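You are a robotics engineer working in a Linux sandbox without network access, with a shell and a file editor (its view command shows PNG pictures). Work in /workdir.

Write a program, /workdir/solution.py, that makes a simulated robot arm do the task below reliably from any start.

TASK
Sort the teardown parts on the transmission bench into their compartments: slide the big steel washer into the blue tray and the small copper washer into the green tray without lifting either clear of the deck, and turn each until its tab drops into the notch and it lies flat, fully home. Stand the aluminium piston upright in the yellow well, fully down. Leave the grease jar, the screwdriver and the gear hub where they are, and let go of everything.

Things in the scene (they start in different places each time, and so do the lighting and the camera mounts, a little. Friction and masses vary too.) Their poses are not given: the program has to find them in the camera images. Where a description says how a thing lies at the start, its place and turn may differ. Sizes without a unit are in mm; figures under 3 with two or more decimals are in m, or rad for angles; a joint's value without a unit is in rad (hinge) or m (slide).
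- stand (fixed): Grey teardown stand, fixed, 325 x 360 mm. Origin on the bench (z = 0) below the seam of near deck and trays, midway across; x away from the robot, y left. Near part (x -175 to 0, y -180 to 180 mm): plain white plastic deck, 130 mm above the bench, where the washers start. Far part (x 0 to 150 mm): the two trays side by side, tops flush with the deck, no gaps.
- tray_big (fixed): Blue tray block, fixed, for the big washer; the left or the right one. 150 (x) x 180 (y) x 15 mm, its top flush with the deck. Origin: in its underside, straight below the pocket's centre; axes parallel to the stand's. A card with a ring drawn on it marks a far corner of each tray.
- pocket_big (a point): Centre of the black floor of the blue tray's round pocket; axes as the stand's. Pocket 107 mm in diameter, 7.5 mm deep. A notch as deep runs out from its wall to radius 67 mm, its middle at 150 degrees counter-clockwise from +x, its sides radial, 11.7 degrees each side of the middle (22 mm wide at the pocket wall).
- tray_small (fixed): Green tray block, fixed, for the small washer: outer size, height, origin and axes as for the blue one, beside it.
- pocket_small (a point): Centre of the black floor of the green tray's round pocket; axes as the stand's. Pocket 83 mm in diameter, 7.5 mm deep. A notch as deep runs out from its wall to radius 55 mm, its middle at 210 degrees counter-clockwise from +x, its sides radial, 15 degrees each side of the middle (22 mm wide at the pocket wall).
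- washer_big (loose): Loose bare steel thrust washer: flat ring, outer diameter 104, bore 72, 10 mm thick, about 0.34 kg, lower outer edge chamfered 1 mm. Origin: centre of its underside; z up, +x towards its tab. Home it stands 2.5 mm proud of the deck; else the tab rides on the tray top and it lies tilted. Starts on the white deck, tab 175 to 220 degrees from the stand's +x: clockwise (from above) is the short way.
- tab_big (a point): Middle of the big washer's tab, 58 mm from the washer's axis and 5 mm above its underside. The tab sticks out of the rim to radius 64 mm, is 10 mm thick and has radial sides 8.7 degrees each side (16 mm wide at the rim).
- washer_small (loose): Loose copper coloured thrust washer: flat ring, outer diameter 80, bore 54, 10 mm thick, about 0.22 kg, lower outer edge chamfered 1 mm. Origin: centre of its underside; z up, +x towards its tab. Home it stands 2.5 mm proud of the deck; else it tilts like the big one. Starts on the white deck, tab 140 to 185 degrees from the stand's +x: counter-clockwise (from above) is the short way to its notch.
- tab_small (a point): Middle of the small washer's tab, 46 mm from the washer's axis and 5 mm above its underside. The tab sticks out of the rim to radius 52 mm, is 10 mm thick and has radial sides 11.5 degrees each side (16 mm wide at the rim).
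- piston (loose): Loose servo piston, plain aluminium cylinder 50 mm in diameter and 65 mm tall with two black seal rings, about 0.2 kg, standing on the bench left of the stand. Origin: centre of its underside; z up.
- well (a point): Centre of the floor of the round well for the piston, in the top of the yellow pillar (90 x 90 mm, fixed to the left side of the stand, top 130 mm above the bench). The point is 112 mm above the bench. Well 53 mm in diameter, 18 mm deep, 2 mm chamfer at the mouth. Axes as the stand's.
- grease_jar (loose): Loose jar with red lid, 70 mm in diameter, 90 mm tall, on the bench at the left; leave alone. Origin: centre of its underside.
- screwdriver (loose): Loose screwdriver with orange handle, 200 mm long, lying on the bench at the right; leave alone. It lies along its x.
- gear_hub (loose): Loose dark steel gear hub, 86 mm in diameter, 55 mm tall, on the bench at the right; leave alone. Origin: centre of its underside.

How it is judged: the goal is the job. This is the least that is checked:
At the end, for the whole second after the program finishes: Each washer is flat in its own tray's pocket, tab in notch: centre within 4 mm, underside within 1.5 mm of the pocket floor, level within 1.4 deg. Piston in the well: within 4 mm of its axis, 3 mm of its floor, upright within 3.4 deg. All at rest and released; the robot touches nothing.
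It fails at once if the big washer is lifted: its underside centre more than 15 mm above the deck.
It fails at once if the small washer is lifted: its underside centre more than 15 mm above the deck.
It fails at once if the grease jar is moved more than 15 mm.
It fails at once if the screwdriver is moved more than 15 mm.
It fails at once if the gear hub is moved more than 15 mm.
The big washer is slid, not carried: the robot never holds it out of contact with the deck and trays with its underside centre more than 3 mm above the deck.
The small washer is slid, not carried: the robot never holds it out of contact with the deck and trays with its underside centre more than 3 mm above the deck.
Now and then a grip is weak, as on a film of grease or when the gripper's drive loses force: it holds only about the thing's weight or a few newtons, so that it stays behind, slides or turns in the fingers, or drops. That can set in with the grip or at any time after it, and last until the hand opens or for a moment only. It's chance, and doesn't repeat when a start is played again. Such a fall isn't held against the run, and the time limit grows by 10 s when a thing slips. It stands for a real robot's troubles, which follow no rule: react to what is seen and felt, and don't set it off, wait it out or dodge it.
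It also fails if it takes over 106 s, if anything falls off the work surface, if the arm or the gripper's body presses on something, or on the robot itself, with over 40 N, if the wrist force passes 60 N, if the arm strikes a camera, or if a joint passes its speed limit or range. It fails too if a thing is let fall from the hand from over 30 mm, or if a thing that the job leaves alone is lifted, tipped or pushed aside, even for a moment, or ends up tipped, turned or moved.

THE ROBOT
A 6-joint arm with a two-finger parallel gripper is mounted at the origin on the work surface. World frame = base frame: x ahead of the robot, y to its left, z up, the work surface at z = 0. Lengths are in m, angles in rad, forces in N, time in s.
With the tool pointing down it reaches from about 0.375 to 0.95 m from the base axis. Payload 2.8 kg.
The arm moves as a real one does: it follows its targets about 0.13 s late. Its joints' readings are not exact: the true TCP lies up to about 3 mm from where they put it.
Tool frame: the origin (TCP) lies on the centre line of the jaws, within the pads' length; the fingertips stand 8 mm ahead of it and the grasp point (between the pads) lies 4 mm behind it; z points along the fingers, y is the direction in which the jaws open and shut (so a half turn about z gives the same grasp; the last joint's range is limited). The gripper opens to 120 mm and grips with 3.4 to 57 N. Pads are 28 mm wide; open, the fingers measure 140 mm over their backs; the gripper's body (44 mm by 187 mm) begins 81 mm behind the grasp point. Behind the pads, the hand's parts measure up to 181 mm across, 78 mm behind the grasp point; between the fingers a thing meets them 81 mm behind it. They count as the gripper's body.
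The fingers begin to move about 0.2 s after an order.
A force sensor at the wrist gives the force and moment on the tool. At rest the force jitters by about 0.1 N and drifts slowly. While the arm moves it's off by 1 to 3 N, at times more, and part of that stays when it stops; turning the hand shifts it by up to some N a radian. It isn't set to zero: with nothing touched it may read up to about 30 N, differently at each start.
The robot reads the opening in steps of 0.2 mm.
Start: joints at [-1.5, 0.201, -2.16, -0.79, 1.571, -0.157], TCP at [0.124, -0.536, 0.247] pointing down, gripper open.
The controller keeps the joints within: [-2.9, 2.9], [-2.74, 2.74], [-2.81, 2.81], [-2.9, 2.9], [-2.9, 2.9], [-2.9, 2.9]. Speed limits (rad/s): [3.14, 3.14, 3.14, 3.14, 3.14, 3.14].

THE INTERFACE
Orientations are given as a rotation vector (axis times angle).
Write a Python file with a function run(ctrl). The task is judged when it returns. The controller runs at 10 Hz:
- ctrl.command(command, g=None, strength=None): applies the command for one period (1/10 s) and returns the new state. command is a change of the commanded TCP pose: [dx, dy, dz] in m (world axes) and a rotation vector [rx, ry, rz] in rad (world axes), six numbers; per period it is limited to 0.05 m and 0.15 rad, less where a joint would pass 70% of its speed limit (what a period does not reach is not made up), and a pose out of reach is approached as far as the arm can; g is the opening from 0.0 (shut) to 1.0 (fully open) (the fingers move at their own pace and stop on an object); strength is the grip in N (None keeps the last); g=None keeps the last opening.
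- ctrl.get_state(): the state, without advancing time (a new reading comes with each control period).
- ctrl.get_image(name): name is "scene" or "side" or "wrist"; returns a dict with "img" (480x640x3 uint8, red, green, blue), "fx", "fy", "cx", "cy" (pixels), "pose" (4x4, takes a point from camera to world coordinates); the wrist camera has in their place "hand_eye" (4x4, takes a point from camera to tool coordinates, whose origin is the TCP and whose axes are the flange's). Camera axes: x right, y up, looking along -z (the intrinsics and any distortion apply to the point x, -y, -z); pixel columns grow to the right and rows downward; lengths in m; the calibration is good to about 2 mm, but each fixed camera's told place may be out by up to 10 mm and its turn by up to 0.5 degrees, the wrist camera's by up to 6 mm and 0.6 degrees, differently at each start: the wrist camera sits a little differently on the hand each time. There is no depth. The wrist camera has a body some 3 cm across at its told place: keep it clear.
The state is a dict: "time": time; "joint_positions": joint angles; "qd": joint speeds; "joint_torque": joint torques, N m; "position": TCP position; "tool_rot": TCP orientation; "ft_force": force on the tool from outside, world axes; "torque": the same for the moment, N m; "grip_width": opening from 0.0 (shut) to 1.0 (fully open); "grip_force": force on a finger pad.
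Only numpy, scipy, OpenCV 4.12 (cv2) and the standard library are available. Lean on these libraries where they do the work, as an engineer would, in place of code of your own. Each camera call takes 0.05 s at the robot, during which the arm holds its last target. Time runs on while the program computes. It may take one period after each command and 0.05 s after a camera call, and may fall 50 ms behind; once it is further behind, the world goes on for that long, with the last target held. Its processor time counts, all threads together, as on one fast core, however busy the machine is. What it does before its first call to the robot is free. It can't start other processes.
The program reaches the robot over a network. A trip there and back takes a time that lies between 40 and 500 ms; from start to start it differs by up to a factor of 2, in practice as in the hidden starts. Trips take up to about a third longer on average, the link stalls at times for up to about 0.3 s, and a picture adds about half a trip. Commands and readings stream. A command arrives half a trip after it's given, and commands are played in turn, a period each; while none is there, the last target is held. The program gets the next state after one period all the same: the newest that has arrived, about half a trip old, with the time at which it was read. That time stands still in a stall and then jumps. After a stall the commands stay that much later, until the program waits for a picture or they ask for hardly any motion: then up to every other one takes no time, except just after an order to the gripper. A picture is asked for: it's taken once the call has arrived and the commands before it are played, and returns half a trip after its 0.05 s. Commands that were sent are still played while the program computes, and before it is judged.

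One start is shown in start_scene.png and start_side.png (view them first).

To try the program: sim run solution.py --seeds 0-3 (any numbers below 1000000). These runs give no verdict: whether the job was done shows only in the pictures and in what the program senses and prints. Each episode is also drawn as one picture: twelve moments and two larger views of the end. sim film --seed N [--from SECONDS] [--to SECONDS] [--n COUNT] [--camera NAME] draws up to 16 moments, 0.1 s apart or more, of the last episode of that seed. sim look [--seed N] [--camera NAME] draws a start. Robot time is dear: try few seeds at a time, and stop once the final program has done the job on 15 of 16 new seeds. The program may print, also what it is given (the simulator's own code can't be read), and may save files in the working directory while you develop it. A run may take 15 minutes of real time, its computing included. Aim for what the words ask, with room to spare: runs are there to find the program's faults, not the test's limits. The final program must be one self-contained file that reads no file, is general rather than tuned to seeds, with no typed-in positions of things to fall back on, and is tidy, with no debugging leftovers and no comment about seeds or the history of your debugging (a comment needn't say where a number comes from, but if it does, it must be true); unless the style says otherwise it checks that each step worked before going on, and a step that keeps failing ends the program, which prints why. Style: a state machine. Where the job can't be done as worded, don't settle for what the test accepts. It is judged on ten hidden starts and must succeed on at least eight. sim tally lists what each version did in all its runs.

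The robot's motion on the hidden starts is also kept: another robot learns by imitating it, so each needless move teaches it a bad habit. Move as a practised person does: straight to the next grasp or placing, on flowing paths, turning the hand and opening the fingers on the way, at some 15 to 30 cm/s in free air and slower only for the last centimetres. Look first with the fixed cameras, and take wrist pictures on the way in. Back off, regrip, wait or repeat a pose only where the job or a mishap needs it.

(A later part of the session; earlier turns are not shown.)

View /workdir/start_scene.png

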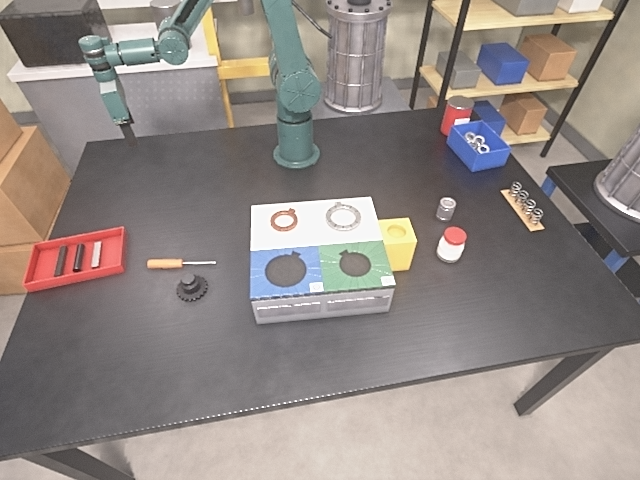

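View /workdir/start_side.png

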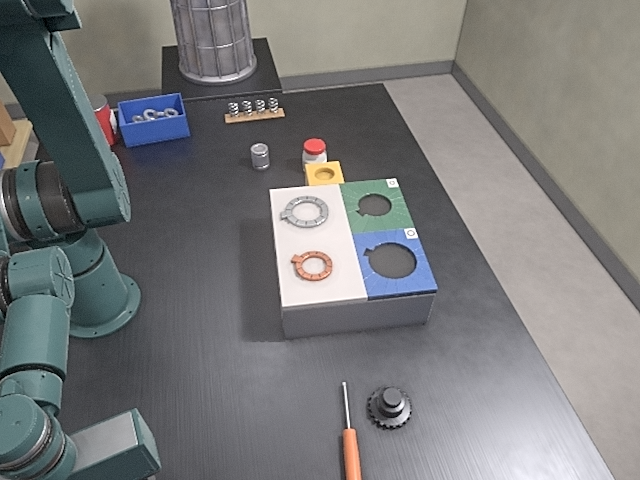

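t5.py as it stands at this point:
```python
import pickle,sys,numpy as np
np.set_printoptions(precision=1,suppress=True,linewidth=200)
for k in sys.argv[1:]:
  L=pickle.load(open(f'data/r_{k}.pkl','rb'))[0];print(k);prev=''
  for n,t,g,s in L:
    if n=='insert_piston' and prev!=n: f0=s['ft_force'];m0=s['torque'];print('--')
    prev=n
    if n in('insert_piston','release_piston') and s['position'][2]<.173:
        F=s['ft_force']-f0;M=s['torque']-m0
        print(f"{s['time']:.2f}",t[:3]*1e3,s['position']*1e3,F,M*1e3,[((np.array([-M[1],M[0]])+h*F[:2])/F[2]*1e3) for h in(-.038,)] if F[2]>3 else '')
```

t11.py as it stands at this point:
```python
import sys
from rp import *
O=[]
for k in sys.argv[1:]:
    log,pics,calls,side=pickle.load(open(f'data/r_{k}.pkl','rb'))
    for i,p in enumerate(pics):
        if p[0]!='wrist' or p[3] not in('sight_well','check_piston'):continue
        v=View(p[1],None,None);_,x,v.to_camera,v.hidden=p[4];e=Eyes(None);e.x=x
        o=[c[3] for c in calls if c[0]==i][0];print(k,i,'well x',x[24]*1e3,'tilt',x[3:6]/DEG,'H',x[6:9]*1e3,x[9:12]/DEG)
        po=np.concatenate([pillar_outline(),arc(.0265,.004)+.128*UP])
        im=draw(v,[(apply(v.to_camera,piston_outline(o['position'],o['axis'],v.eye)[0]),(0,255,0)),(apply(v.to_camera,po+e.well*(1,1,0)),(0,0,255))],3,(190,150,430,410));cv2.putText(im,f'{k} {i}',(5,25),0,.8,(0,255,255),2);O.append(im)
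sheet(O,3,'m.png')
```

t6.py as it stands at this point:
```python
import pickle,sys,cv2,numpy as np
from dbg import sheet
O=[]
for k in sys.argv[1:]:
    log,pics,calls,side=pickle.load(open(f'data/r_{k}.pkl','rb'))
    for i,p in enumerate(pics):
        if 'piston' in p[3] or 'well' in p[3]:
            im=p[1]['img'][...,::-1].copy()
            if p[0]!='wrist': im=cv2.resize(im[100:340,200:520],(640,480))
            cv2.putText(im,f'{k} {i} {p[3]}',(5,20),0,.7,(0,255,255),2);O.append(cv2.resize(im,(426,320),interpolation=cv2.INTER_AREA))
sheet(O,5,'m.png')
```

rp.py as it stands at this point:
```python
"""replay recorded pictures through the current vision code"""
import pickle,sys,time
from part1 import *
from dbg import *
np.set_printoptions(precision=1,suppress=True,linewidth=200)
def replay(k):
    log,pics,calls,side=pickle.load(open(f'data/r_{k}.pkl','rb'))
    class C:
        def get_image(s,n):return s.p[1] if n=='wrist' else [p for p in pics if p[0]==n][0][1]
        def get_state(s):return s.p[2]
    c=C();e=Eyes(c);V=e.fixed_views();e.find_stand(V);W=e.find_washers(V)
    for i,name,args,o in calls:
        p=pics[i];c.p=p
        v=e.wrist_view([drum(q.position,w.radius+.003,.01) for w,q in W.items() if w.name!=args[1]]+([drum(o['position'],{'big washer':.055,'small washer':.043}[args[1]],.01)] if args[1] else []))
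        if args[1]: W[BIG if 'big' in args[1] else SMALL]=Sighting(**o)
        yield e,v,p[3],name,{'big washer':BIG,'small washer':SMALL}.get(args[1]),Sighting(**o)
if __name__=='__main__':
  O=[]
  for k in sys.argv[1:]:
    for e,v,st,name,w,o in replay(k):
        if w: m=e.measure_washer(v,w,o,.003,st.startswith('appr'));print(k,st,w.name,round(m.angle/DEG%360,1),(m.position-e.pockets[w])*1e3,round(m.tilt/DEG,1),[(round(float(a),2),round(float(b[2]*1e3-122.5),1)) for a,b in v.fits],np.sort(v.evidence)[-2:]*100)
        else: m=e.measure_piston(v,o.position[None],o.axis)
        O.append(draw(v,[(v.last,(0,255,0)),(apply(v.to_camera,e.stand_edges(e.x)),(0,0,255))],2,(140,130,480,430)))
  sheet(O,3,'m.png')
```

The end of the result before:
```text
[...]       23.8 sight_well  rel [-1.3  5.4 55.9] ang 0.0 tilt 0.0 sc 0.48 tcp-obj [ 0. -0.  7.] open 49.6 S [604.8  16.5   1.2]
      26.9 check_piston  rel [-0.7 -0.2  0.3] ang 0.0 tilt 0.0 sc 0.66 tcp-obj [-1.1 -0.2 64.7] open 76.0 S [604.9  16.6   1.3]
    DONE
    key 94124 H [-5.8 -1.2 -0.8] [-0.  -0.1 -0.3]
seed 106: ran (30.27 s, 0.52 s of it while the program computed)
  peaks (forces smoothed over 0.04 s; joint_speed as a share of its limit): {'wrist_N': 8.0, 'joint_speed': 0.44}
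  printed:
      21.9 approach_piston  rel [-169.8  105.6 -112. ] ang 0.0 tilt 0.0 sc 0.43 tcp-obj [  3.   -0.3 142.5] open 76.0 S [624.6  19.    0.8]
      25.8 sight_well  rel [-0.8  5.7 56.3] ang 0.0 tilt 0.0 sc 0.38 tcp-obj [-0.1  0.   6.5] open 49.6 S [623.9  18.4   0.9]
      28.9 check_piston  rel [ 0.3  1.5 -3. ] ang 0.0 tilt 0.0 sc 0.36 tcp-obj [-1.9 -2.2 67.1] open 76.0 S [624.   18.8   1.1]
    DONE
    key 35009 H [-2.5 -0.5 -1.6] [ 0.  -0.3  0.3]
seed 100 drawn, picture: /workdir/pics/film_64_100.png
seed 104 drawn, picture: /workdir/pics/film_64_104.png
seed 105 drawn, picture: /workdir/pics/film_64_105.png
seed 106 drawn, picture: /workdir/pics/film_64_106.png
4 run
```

```bash
cd /workdir && python3 t5.py 28031; python3 t12.py 28031 35009 94124; python3 t7.py 35009 28031 2>&1 | tail -3; python3 t11.py 28031 35009 >/dev/null; cp m.png a.png; python3 t6.py 35009
```

View /workdir/a.png

View /workdir/m.png

```text
28031
--
24.98 [552.5 174.3 168.3] [552.9 174.5 171.9] [ 0.3  0.3 -0.2] [ -8.6  -0.8 -11.8] 
25.07 [552.5 174.3 166.3] [552.9 174.5 169.8] [0.4 0.1 0.2] [-12.1   3.2  -3.9] 
25.18 [552.5 174.3 164.3] [553.3 174.8 168.4] [-1.4  0.4  3.6] [ -3.6 400.7 -28.1] [array([-95.8,  -5.4])]
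25.27 [552.9 174.5 169.8] [554.1 175.6 167.5] [-1.6  2.3  6.9] [396.7 413.4 -42.4] [array([-51.6,  44.9])]
25.38 [552.9 174.5 169.8] [554.8 176.7 166.3] [-1.5  4.9  9.5] [849.7 443.6  -8.4] [array([-40.9,  70.2])]
25.48 [552.9 174.5 169.8] [554.8 176.8 166. ] [-0.6  4.5  8.1] [919.8 228.8  -9.4] [array([-25.4,  93. ])]
25.57 [552.9 174.5 169.8] [554.3 176.2 166.5] [3.2 3.7 3.9] [ 841.2 -738.6   34. ] [array([159.7, 181.2])]
25.68 [552.9 174.5 172.9] [553.4 175.7 166.8] [1.5 2.3 5.6] [ 531.5 -174.    17.8] [array([20.9, 79.8])]
25.77 [552.8 174.4 182.1] [552.5 174.7 167.3] [ 5.5  1.4 -0.2] [  218.5 -1359.9   -42.7] 
25.88 [552.7 174.4 195.9] [548.6 173.8 169. ] [-0.1  0.2 -2.6] [ 16.   48.5 -19. ] 
--
27.62 [552.1 173.1 168.9] [552.8 173.3 172.6] [0.2 0.2 0.3] [-2.  -0.9 -9.1] 
27.73 [552.1 173.1 167. ] [552.7 173.3 170.4] [0.5 0.3 0.3] [14.3 -2.5 -4.2] 
27.83 [552.1 173.1 165. ] [552.6 173.3 168.3] [0.3 0.  0.2] [ -3.3  15.2 -20.9] 
27.93 [552.1 173.1 163. ] [553.4 173.6 167.4] [-1.8  0.3  6.3] [ 12.6 562.2 -34.7] [array([-77.6,   0.1])]
28.03 [552.6 173.3 168.3] [554.1 174.8 166.5] [-3.9  2.9 11.2] [583.9 870.4 -20.4] [array([-64.3,  42.2])]
28.13 [552.6 173.3 168.3] [554.7 176.  165.3] [-5.5  5.9 14.4] [1178.7 1149.5   -1.2] [array([-65.4,  66.6])]
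28.23 [552.6 173.3 168.3] [554.7 176.1 164.9] [-4.2  6.  12.7] [1316.7  884.3   39.9] [array([-57.1,  85.8])]
28.33 [552.6 173.3 168.3] [554.1 175.2 165.3] [0.4 4.5 7. ] [1071.3 -155.6   61.8] [array([ 20.4, 129. ])]
28.43 [552.5 173.3 171.4] [553.7 174.7 165.5] [0.8 3.8 6.3] [ 808.  -250.1   42.7] [array([ 34.8, 104.7])]
28.53 [552.4 173.2 181. ] [552.8 173.5 165.9] [5.2 1.8 1.7] [  335.  -1300.7   -22.8] 
28.63 [552.3 173.2 195.4] [548.7 172.3 167.6] [-1.  -0.1 -0.4] [ 28.1  61.7 -21.1] 
--
38.03 [553.3 176.3 169.5] [554.1 176.6 172.9] [-0.   0.3  0.2] [-0.5 -6.6 -1.5] 
38.13 [553.3 176.3 167.5] [554.  176.6 170.9] [0.2 0.3 0.2] [-2.1  1.5  0.8] 
38.23 [553.3 176.3 165.5] [553.8 176.6 168.8] [-0.2  0.2  0.3] [ 5.7 -2.7 -4.3] 
38.33 [553.3 176.3 163.5] [553.7 176.5 166.7] [0.3 0.4 0.2] [ 0.4  9.1 -2.4] 
38.43 [553.3 176.3 160.9] [553.7 176.5 164.8] [-0.2  0.4  0.5] [-0.8 -2.5 -0.2] 
38.53 [553.3 176.3 158. ] [553.7 176.5 162.7] [0.1 0.8 0.2] [-0.2 -3.6 -1.1] 
38.62 [553.3 176.3 155. ] [553.7 176.5 160.2] [-0.2  0.5  0.6] [ 6.8 -7.6 -0.5] 
38.73 [553.3 176.3 152.7] [553.6 176.6 157. ] [-0.3  0.9  0.8] [  3.2 -16.4   8.1] 
38.83 [553.3 176.3 152.7] [553.6 176.6 154.2] [0.3 1.3 0.6] [ 47.7 -26.9   3.1] 
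38.92 [553.3 176.3 152.7] [553.5 176.6 152.5] [0.4 1.  0. ] [ 92.9 -84.    8.2] 
39.02 [553.3 176.3 152.7] [553.5 176.6 152.2] [-0.2  0.8  0.3] [ 43.5 -28.5  -1.1] 
39.13 [553.3 176.3 152.7] [553.6 176.5 152.3] [-0.3  0.8  0.3] [ 30.1 -12.    5.4] 
39.23 [553.3 176.3 152.7] [553.7 176.5 152.4] [-0.2  0.8  1.6] [-21.2  -4.2   8.9] 
39.33 [553.3 176.3 156.1] [553.9 176.6 152.6] [-0.4  1.1  1.5] [-4.9  4.   0.7] 
39.42 [553.3 176.3 166.1] [554.  176.6 152.7] [0.1 0.6 2. ] [-9.9 -9.  13.9] 
39.53 [553.3 176.3 182.7] [551.6 176.  153.6] [-0.1  0.1  0.3] [-23.4  23.2  -3.9] 
39.63 [553.3 176.3 199.4] [549.3 175.7 163.4] [-0.3  1.   0.4] [-39.7  29.3   2. ] 
28031 9 well -29.0 -> -30.0 (was -30.0) s0.93 d [ 0.1  0.1 -0.2] | [-0.1  0.2  1.3] -0.0 0.35* | [-0.3  0.1  1.8] -0.0 0.36  | [-3.6 -0.6  8. ] -10.8 0.38  |
28031 10 well -29.0 -> -30.1 (was -30.1) s0.95 d [-0.9 -2.2  2. ] | [ 0.5  0.4 -0.4]  0.0 0.30* | [-2.1  0.2  1.8] -0.0 0.31  | [-7.9 -1.2 12. ] -11.8 0.36  |
28031 12 well -29.0 -> -30.0 (was -30.0) s0.93 d [ 0. -0.  0.] | [1.4 0.2 1.9] -0.0 0.37* | [1.  0.1 2.9]  0.0 0.38  | [-8.2 -0.8 16. ] -4.9 0.40  |
28031 13 check  well -30.0 [-1.5 -0.9  2.6] 0.6
35009 9 well -29.0 -> -29.9 (was -29.9) s0.80 d [-0.   0.  -0.1] | [ 0.1 -0.1  0.6] -0.0 0.38* | [-0.1 -0.1  0.8]  0.0 0.39  | [-0.1 -0.3  4.2] -14.5 0.35  |
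35009 10 check  well -29.9 [ 0.4  1.5 -3. ] 0.37
94124 9 well -29.0 -> -29.9 (was -30.0) s0.82 d [-0.1 -0.   0.2] | [-0.1  0.1  1.1] -0.0 0.48* | [-0.2  0.1  1.3] -0.0 0.48  | [-2.4  0.   3.2]  2.8 0.46  |
94124 10 check  well -29.7 [-0.5 -0.7  1.4] 0.66
    im=draw(v,[(v.last,(0,255,0))],2,(170,130,470,430));cv2.putText(im,f'{k} {i} {st}',(5,25),0,.8,(0,255,255),2);O.append(cv2.resize(im,(400,400),interpolation=cv2.INTER_AREA))
                ^^^^^^
AttributeError: 'View' object has no attribute 'last'
```

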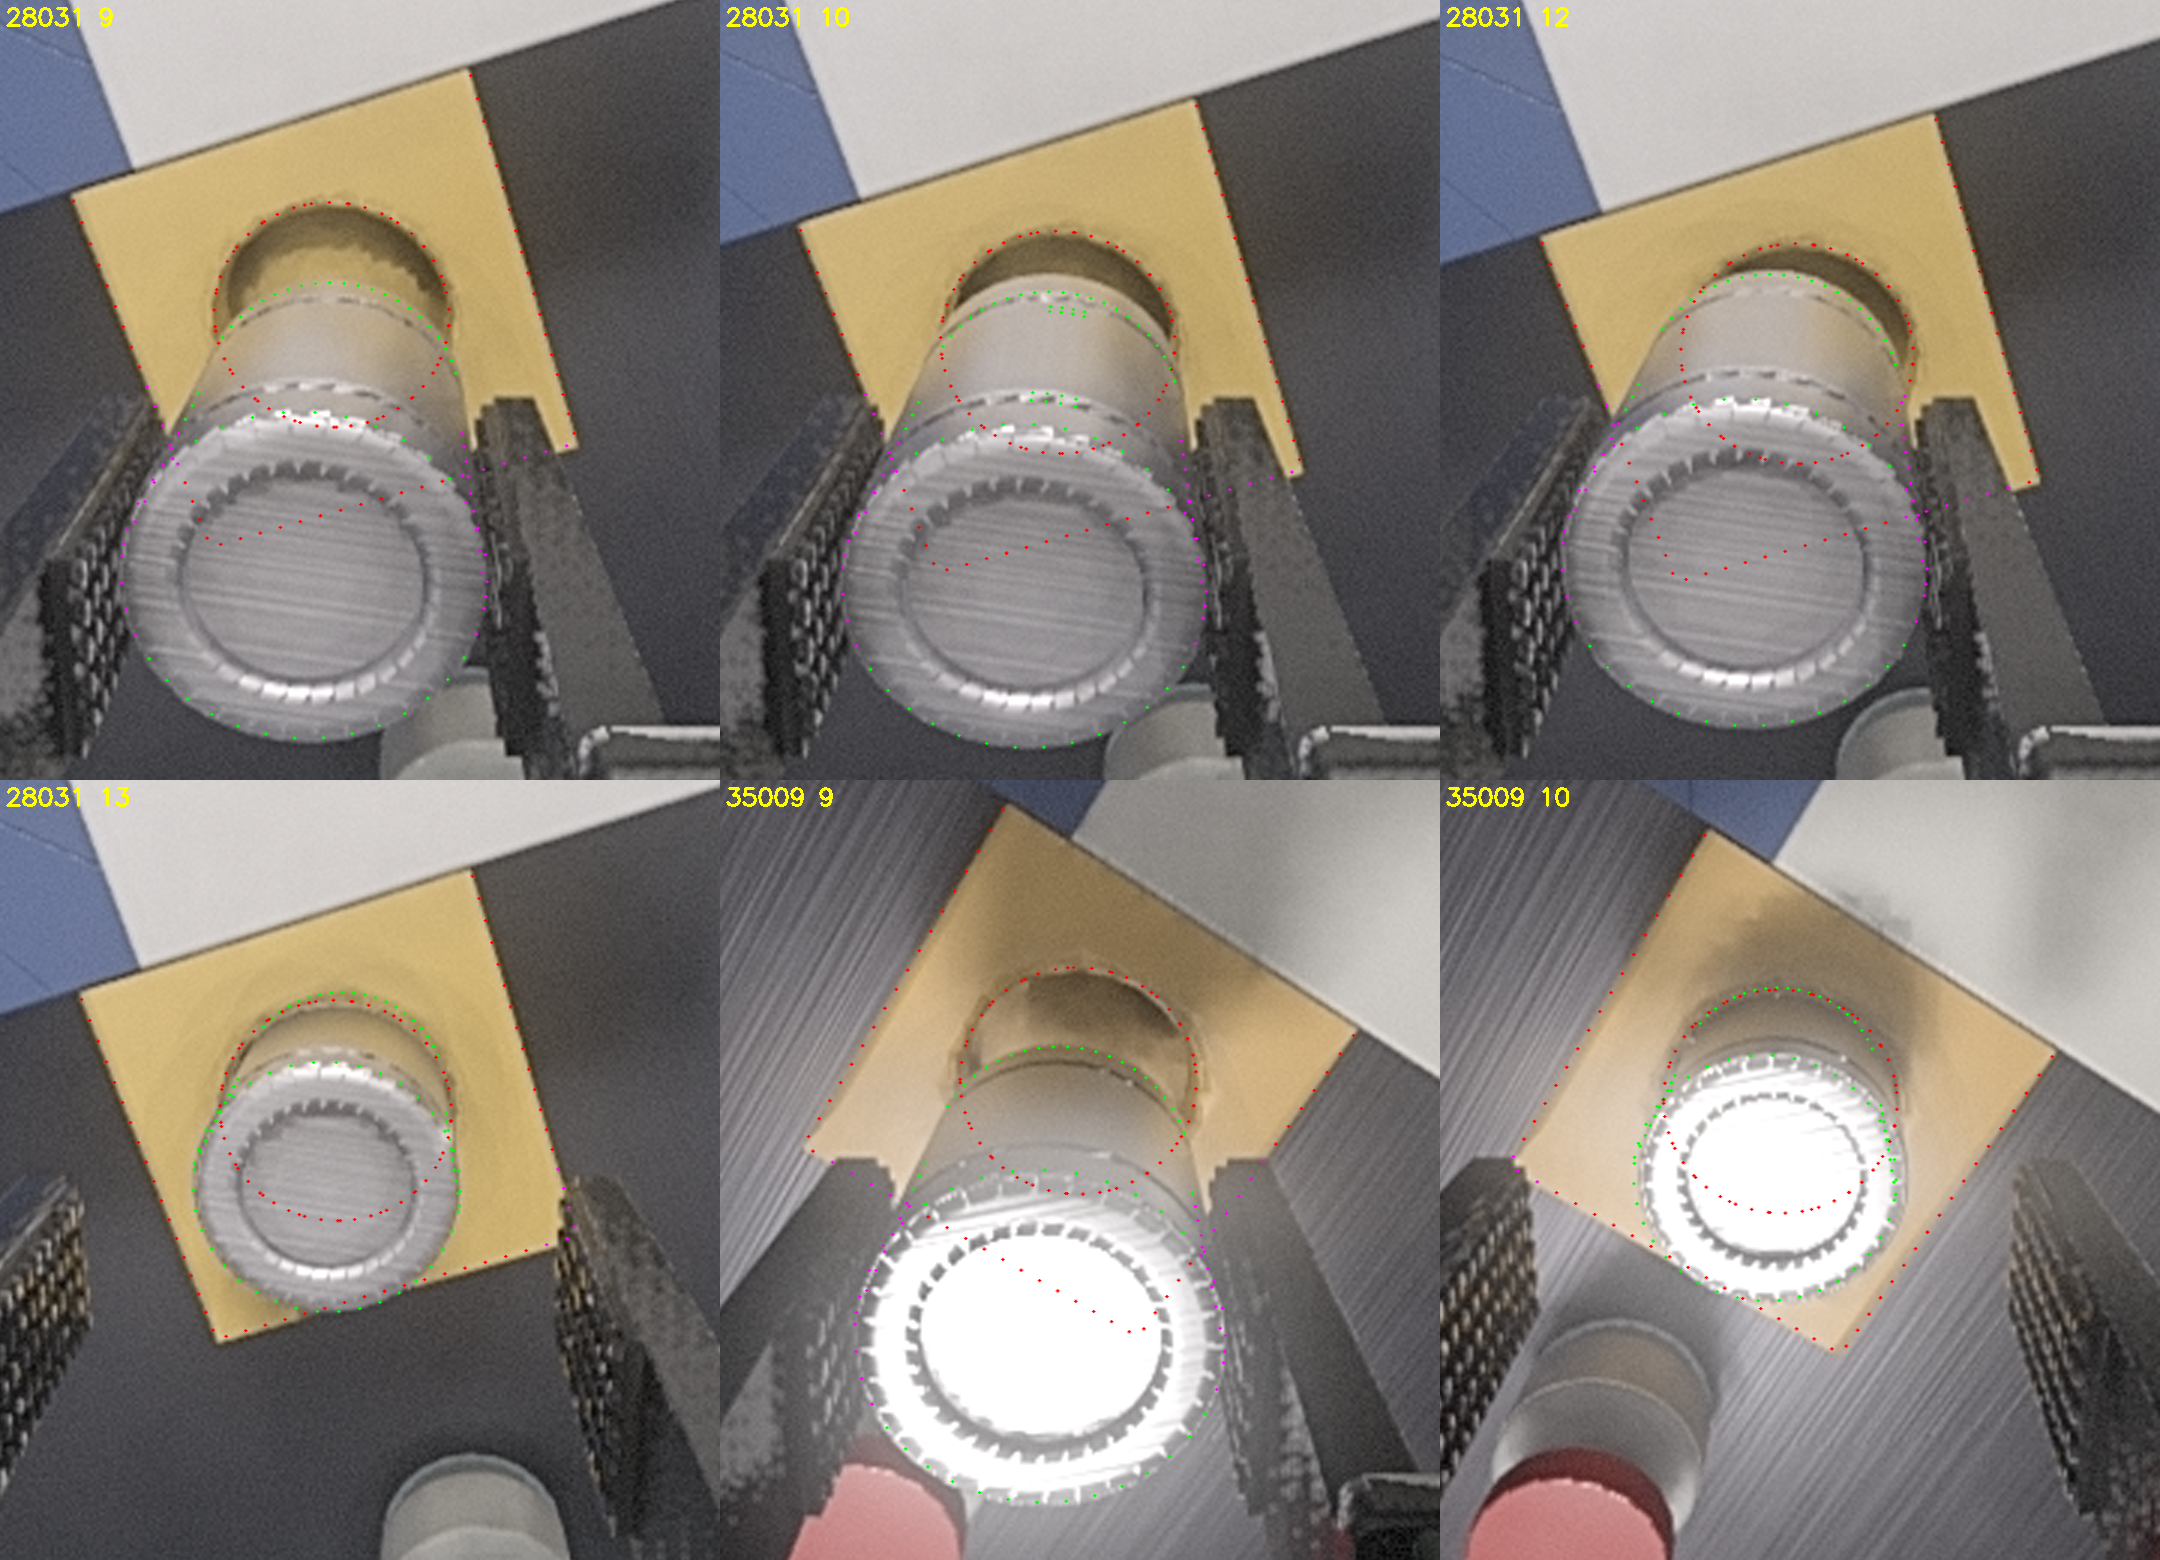

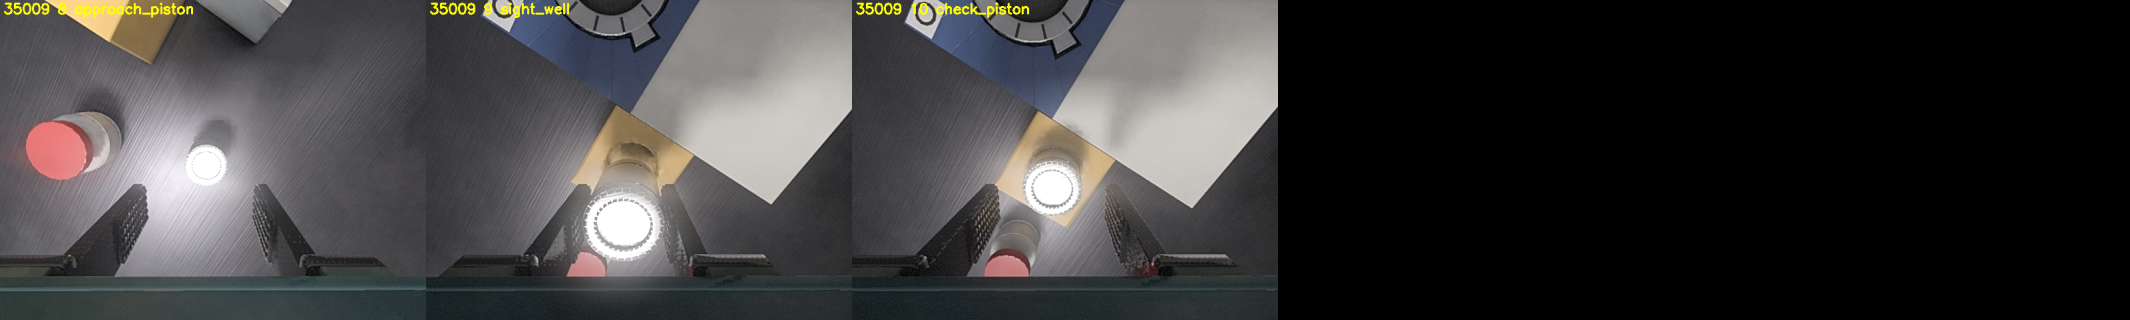

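```bash
cd /workdir && cat > t13.py <<'E'
import sys
from rp import *
A=[]
for ki in sys.argv[1:]:
    k,i=ki.split(':');i=int(i)
    log,pics,calls,side=pickle.load(open(f'data/r_{k}.pkl','rb'));p=pics[i];assert p[3]=='sight_well'
    v=View(p[1],None,None);_,x,v.to_camera,v.hidden=p[4]
    S=transform(x[:3],x[3:6]);tool=np.linalg.inv(S)@transform(p[2]['position'],p[2]['tool_rot']);tcp=tool[:3,3]
    yaw=np.arctan2(tool[1,0],tool[0,0]);ex=tcp-.006*UP
    r,_=Eyes(None).measure_held_piston(v,ex,yaw);x0=(r.position-ex)@heading(yaw);dz=(ex-r.position)[2]
    seal=seal_outline(.002);front=arc(.0245,.002,130*DEG)*(-1,-1,1);back=arc(.0245,.002,130*DEG)
    F={'low':(seal+SEAL_HEIGHTS[1]*UP,1),'up':(seal+SEAL_HEIGHTS[0]*UP,1),'near':(front+.0325*UP,0),'far':(back+.0325*UP,0),'foot':(front-.0315*UP,0)}
    row=[]
    for n,(o,d) in F.items():
        o=turned(o,[yaw])[0];s=np.r_[r.position[:2]+.65*dz*heading(yaw)[:2]*.6,ex[2]]
        X,_=fit(v,lambda q:apply(v.to_camera,o+s+q[0]*heading(yaw)),np.zeros(1),np.eye(1)*1e-5,np.zeros(1),[0],(3,2.5,2,2),len(o)*d)
        row.append(((s-ex)@heading(yaw)+X[0]-x0)*1e3)
    A.append(row);print(ki,'x0 %.1f dz %.1f'%(x0*1e3,dz*1e3),np.array(row))
print(list(F),np.median(A,0),np.std(A,0))
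E
python3 t13.py 61682:9 53007:9 72441:9 89601:11 37:9 74810:9 12597:9 44163:9 74142:9 21980:9 18720:9 15294:10 53740:13 22673:16 34609:14 6223:11 28031:9 28031:12 35009:9 94124:9
```

```text
61682:9 x0 -0.2 dz 0.8 [0.4 0.3 0.8 0.8 1. ]
53007:9 x0 0.3 dz 1.5 [0.3 0.4 0.9 1.3 1.2]
72441:9 x0 1.4 dz 2.0 [0.6 0.6 0.8 1.8 0.8]
89601:11 x0 -1.1 dz 1.3 [0.3 0.5 0.8 1.1 0.5]
37:9 x0 1.2 dz 0.0 [ 0.2 -0.   0.   0.   0.4]
74810:9 x0 -0.3 dz 1.1 [0.3 0.4 0.6 1.  0.7]
12597:9 x0 0.1 dz 0.8 [0.2 0.2 0.6 0.7 0.8]
44163:9 x0 0.4 dz 1.2 [0.5 0.3 0.5 0.9 0.9]
74142:9 x0 0.7 dz 0.3 [0.1 0.1 0.1 0.4 0.6]
21980:9 x0 0.6 dz 1.2 [0.2 0.4 0.7 1.4 0.7]
18720:9 x0 -1.1 dz 0.3 [-0.   0.   0.   0.3  0.8]
15294:10 x0 1.4 dz 2.1 [0.8 0.7 0.7 1.8 1.1]
53740:13 x0 0.3 dz 0.5 [0.4 0.2 0.4 0.5 1. ]
22673:16 x0 1.0 dz -0.3 [-0.9  0.2 -0.8 -0.2 -0.7]
34609:14 x0 -1.3 dz 1.7 [0.7 0.6 0.9 1.5 1. ]
6223:11 x0 0.3 dz 0.8 [0.1 0.2 0.5 1.1 0.6]
28031:9 x0 -0.1 dz 1.3 [0.5 0.4 0.6 1.2 1.1]
28031:12 x0 1.4 dz 1.9 [0.8 0.6 1.  1.7 1.3]
35009:9 x0 0.1 dz 0.6 [0.2 0.1 0.2 0.5 0.6]
94124:9 x0 -0.1 dz 1.1 [0.3 0.3 0.6 1.  0.8]
['low', 'up', 'near', 'far', 'foot'] [0.3 0.3 0.6 1.  0.8] [0.3 0.2 0.4 0.6 0.4]
```

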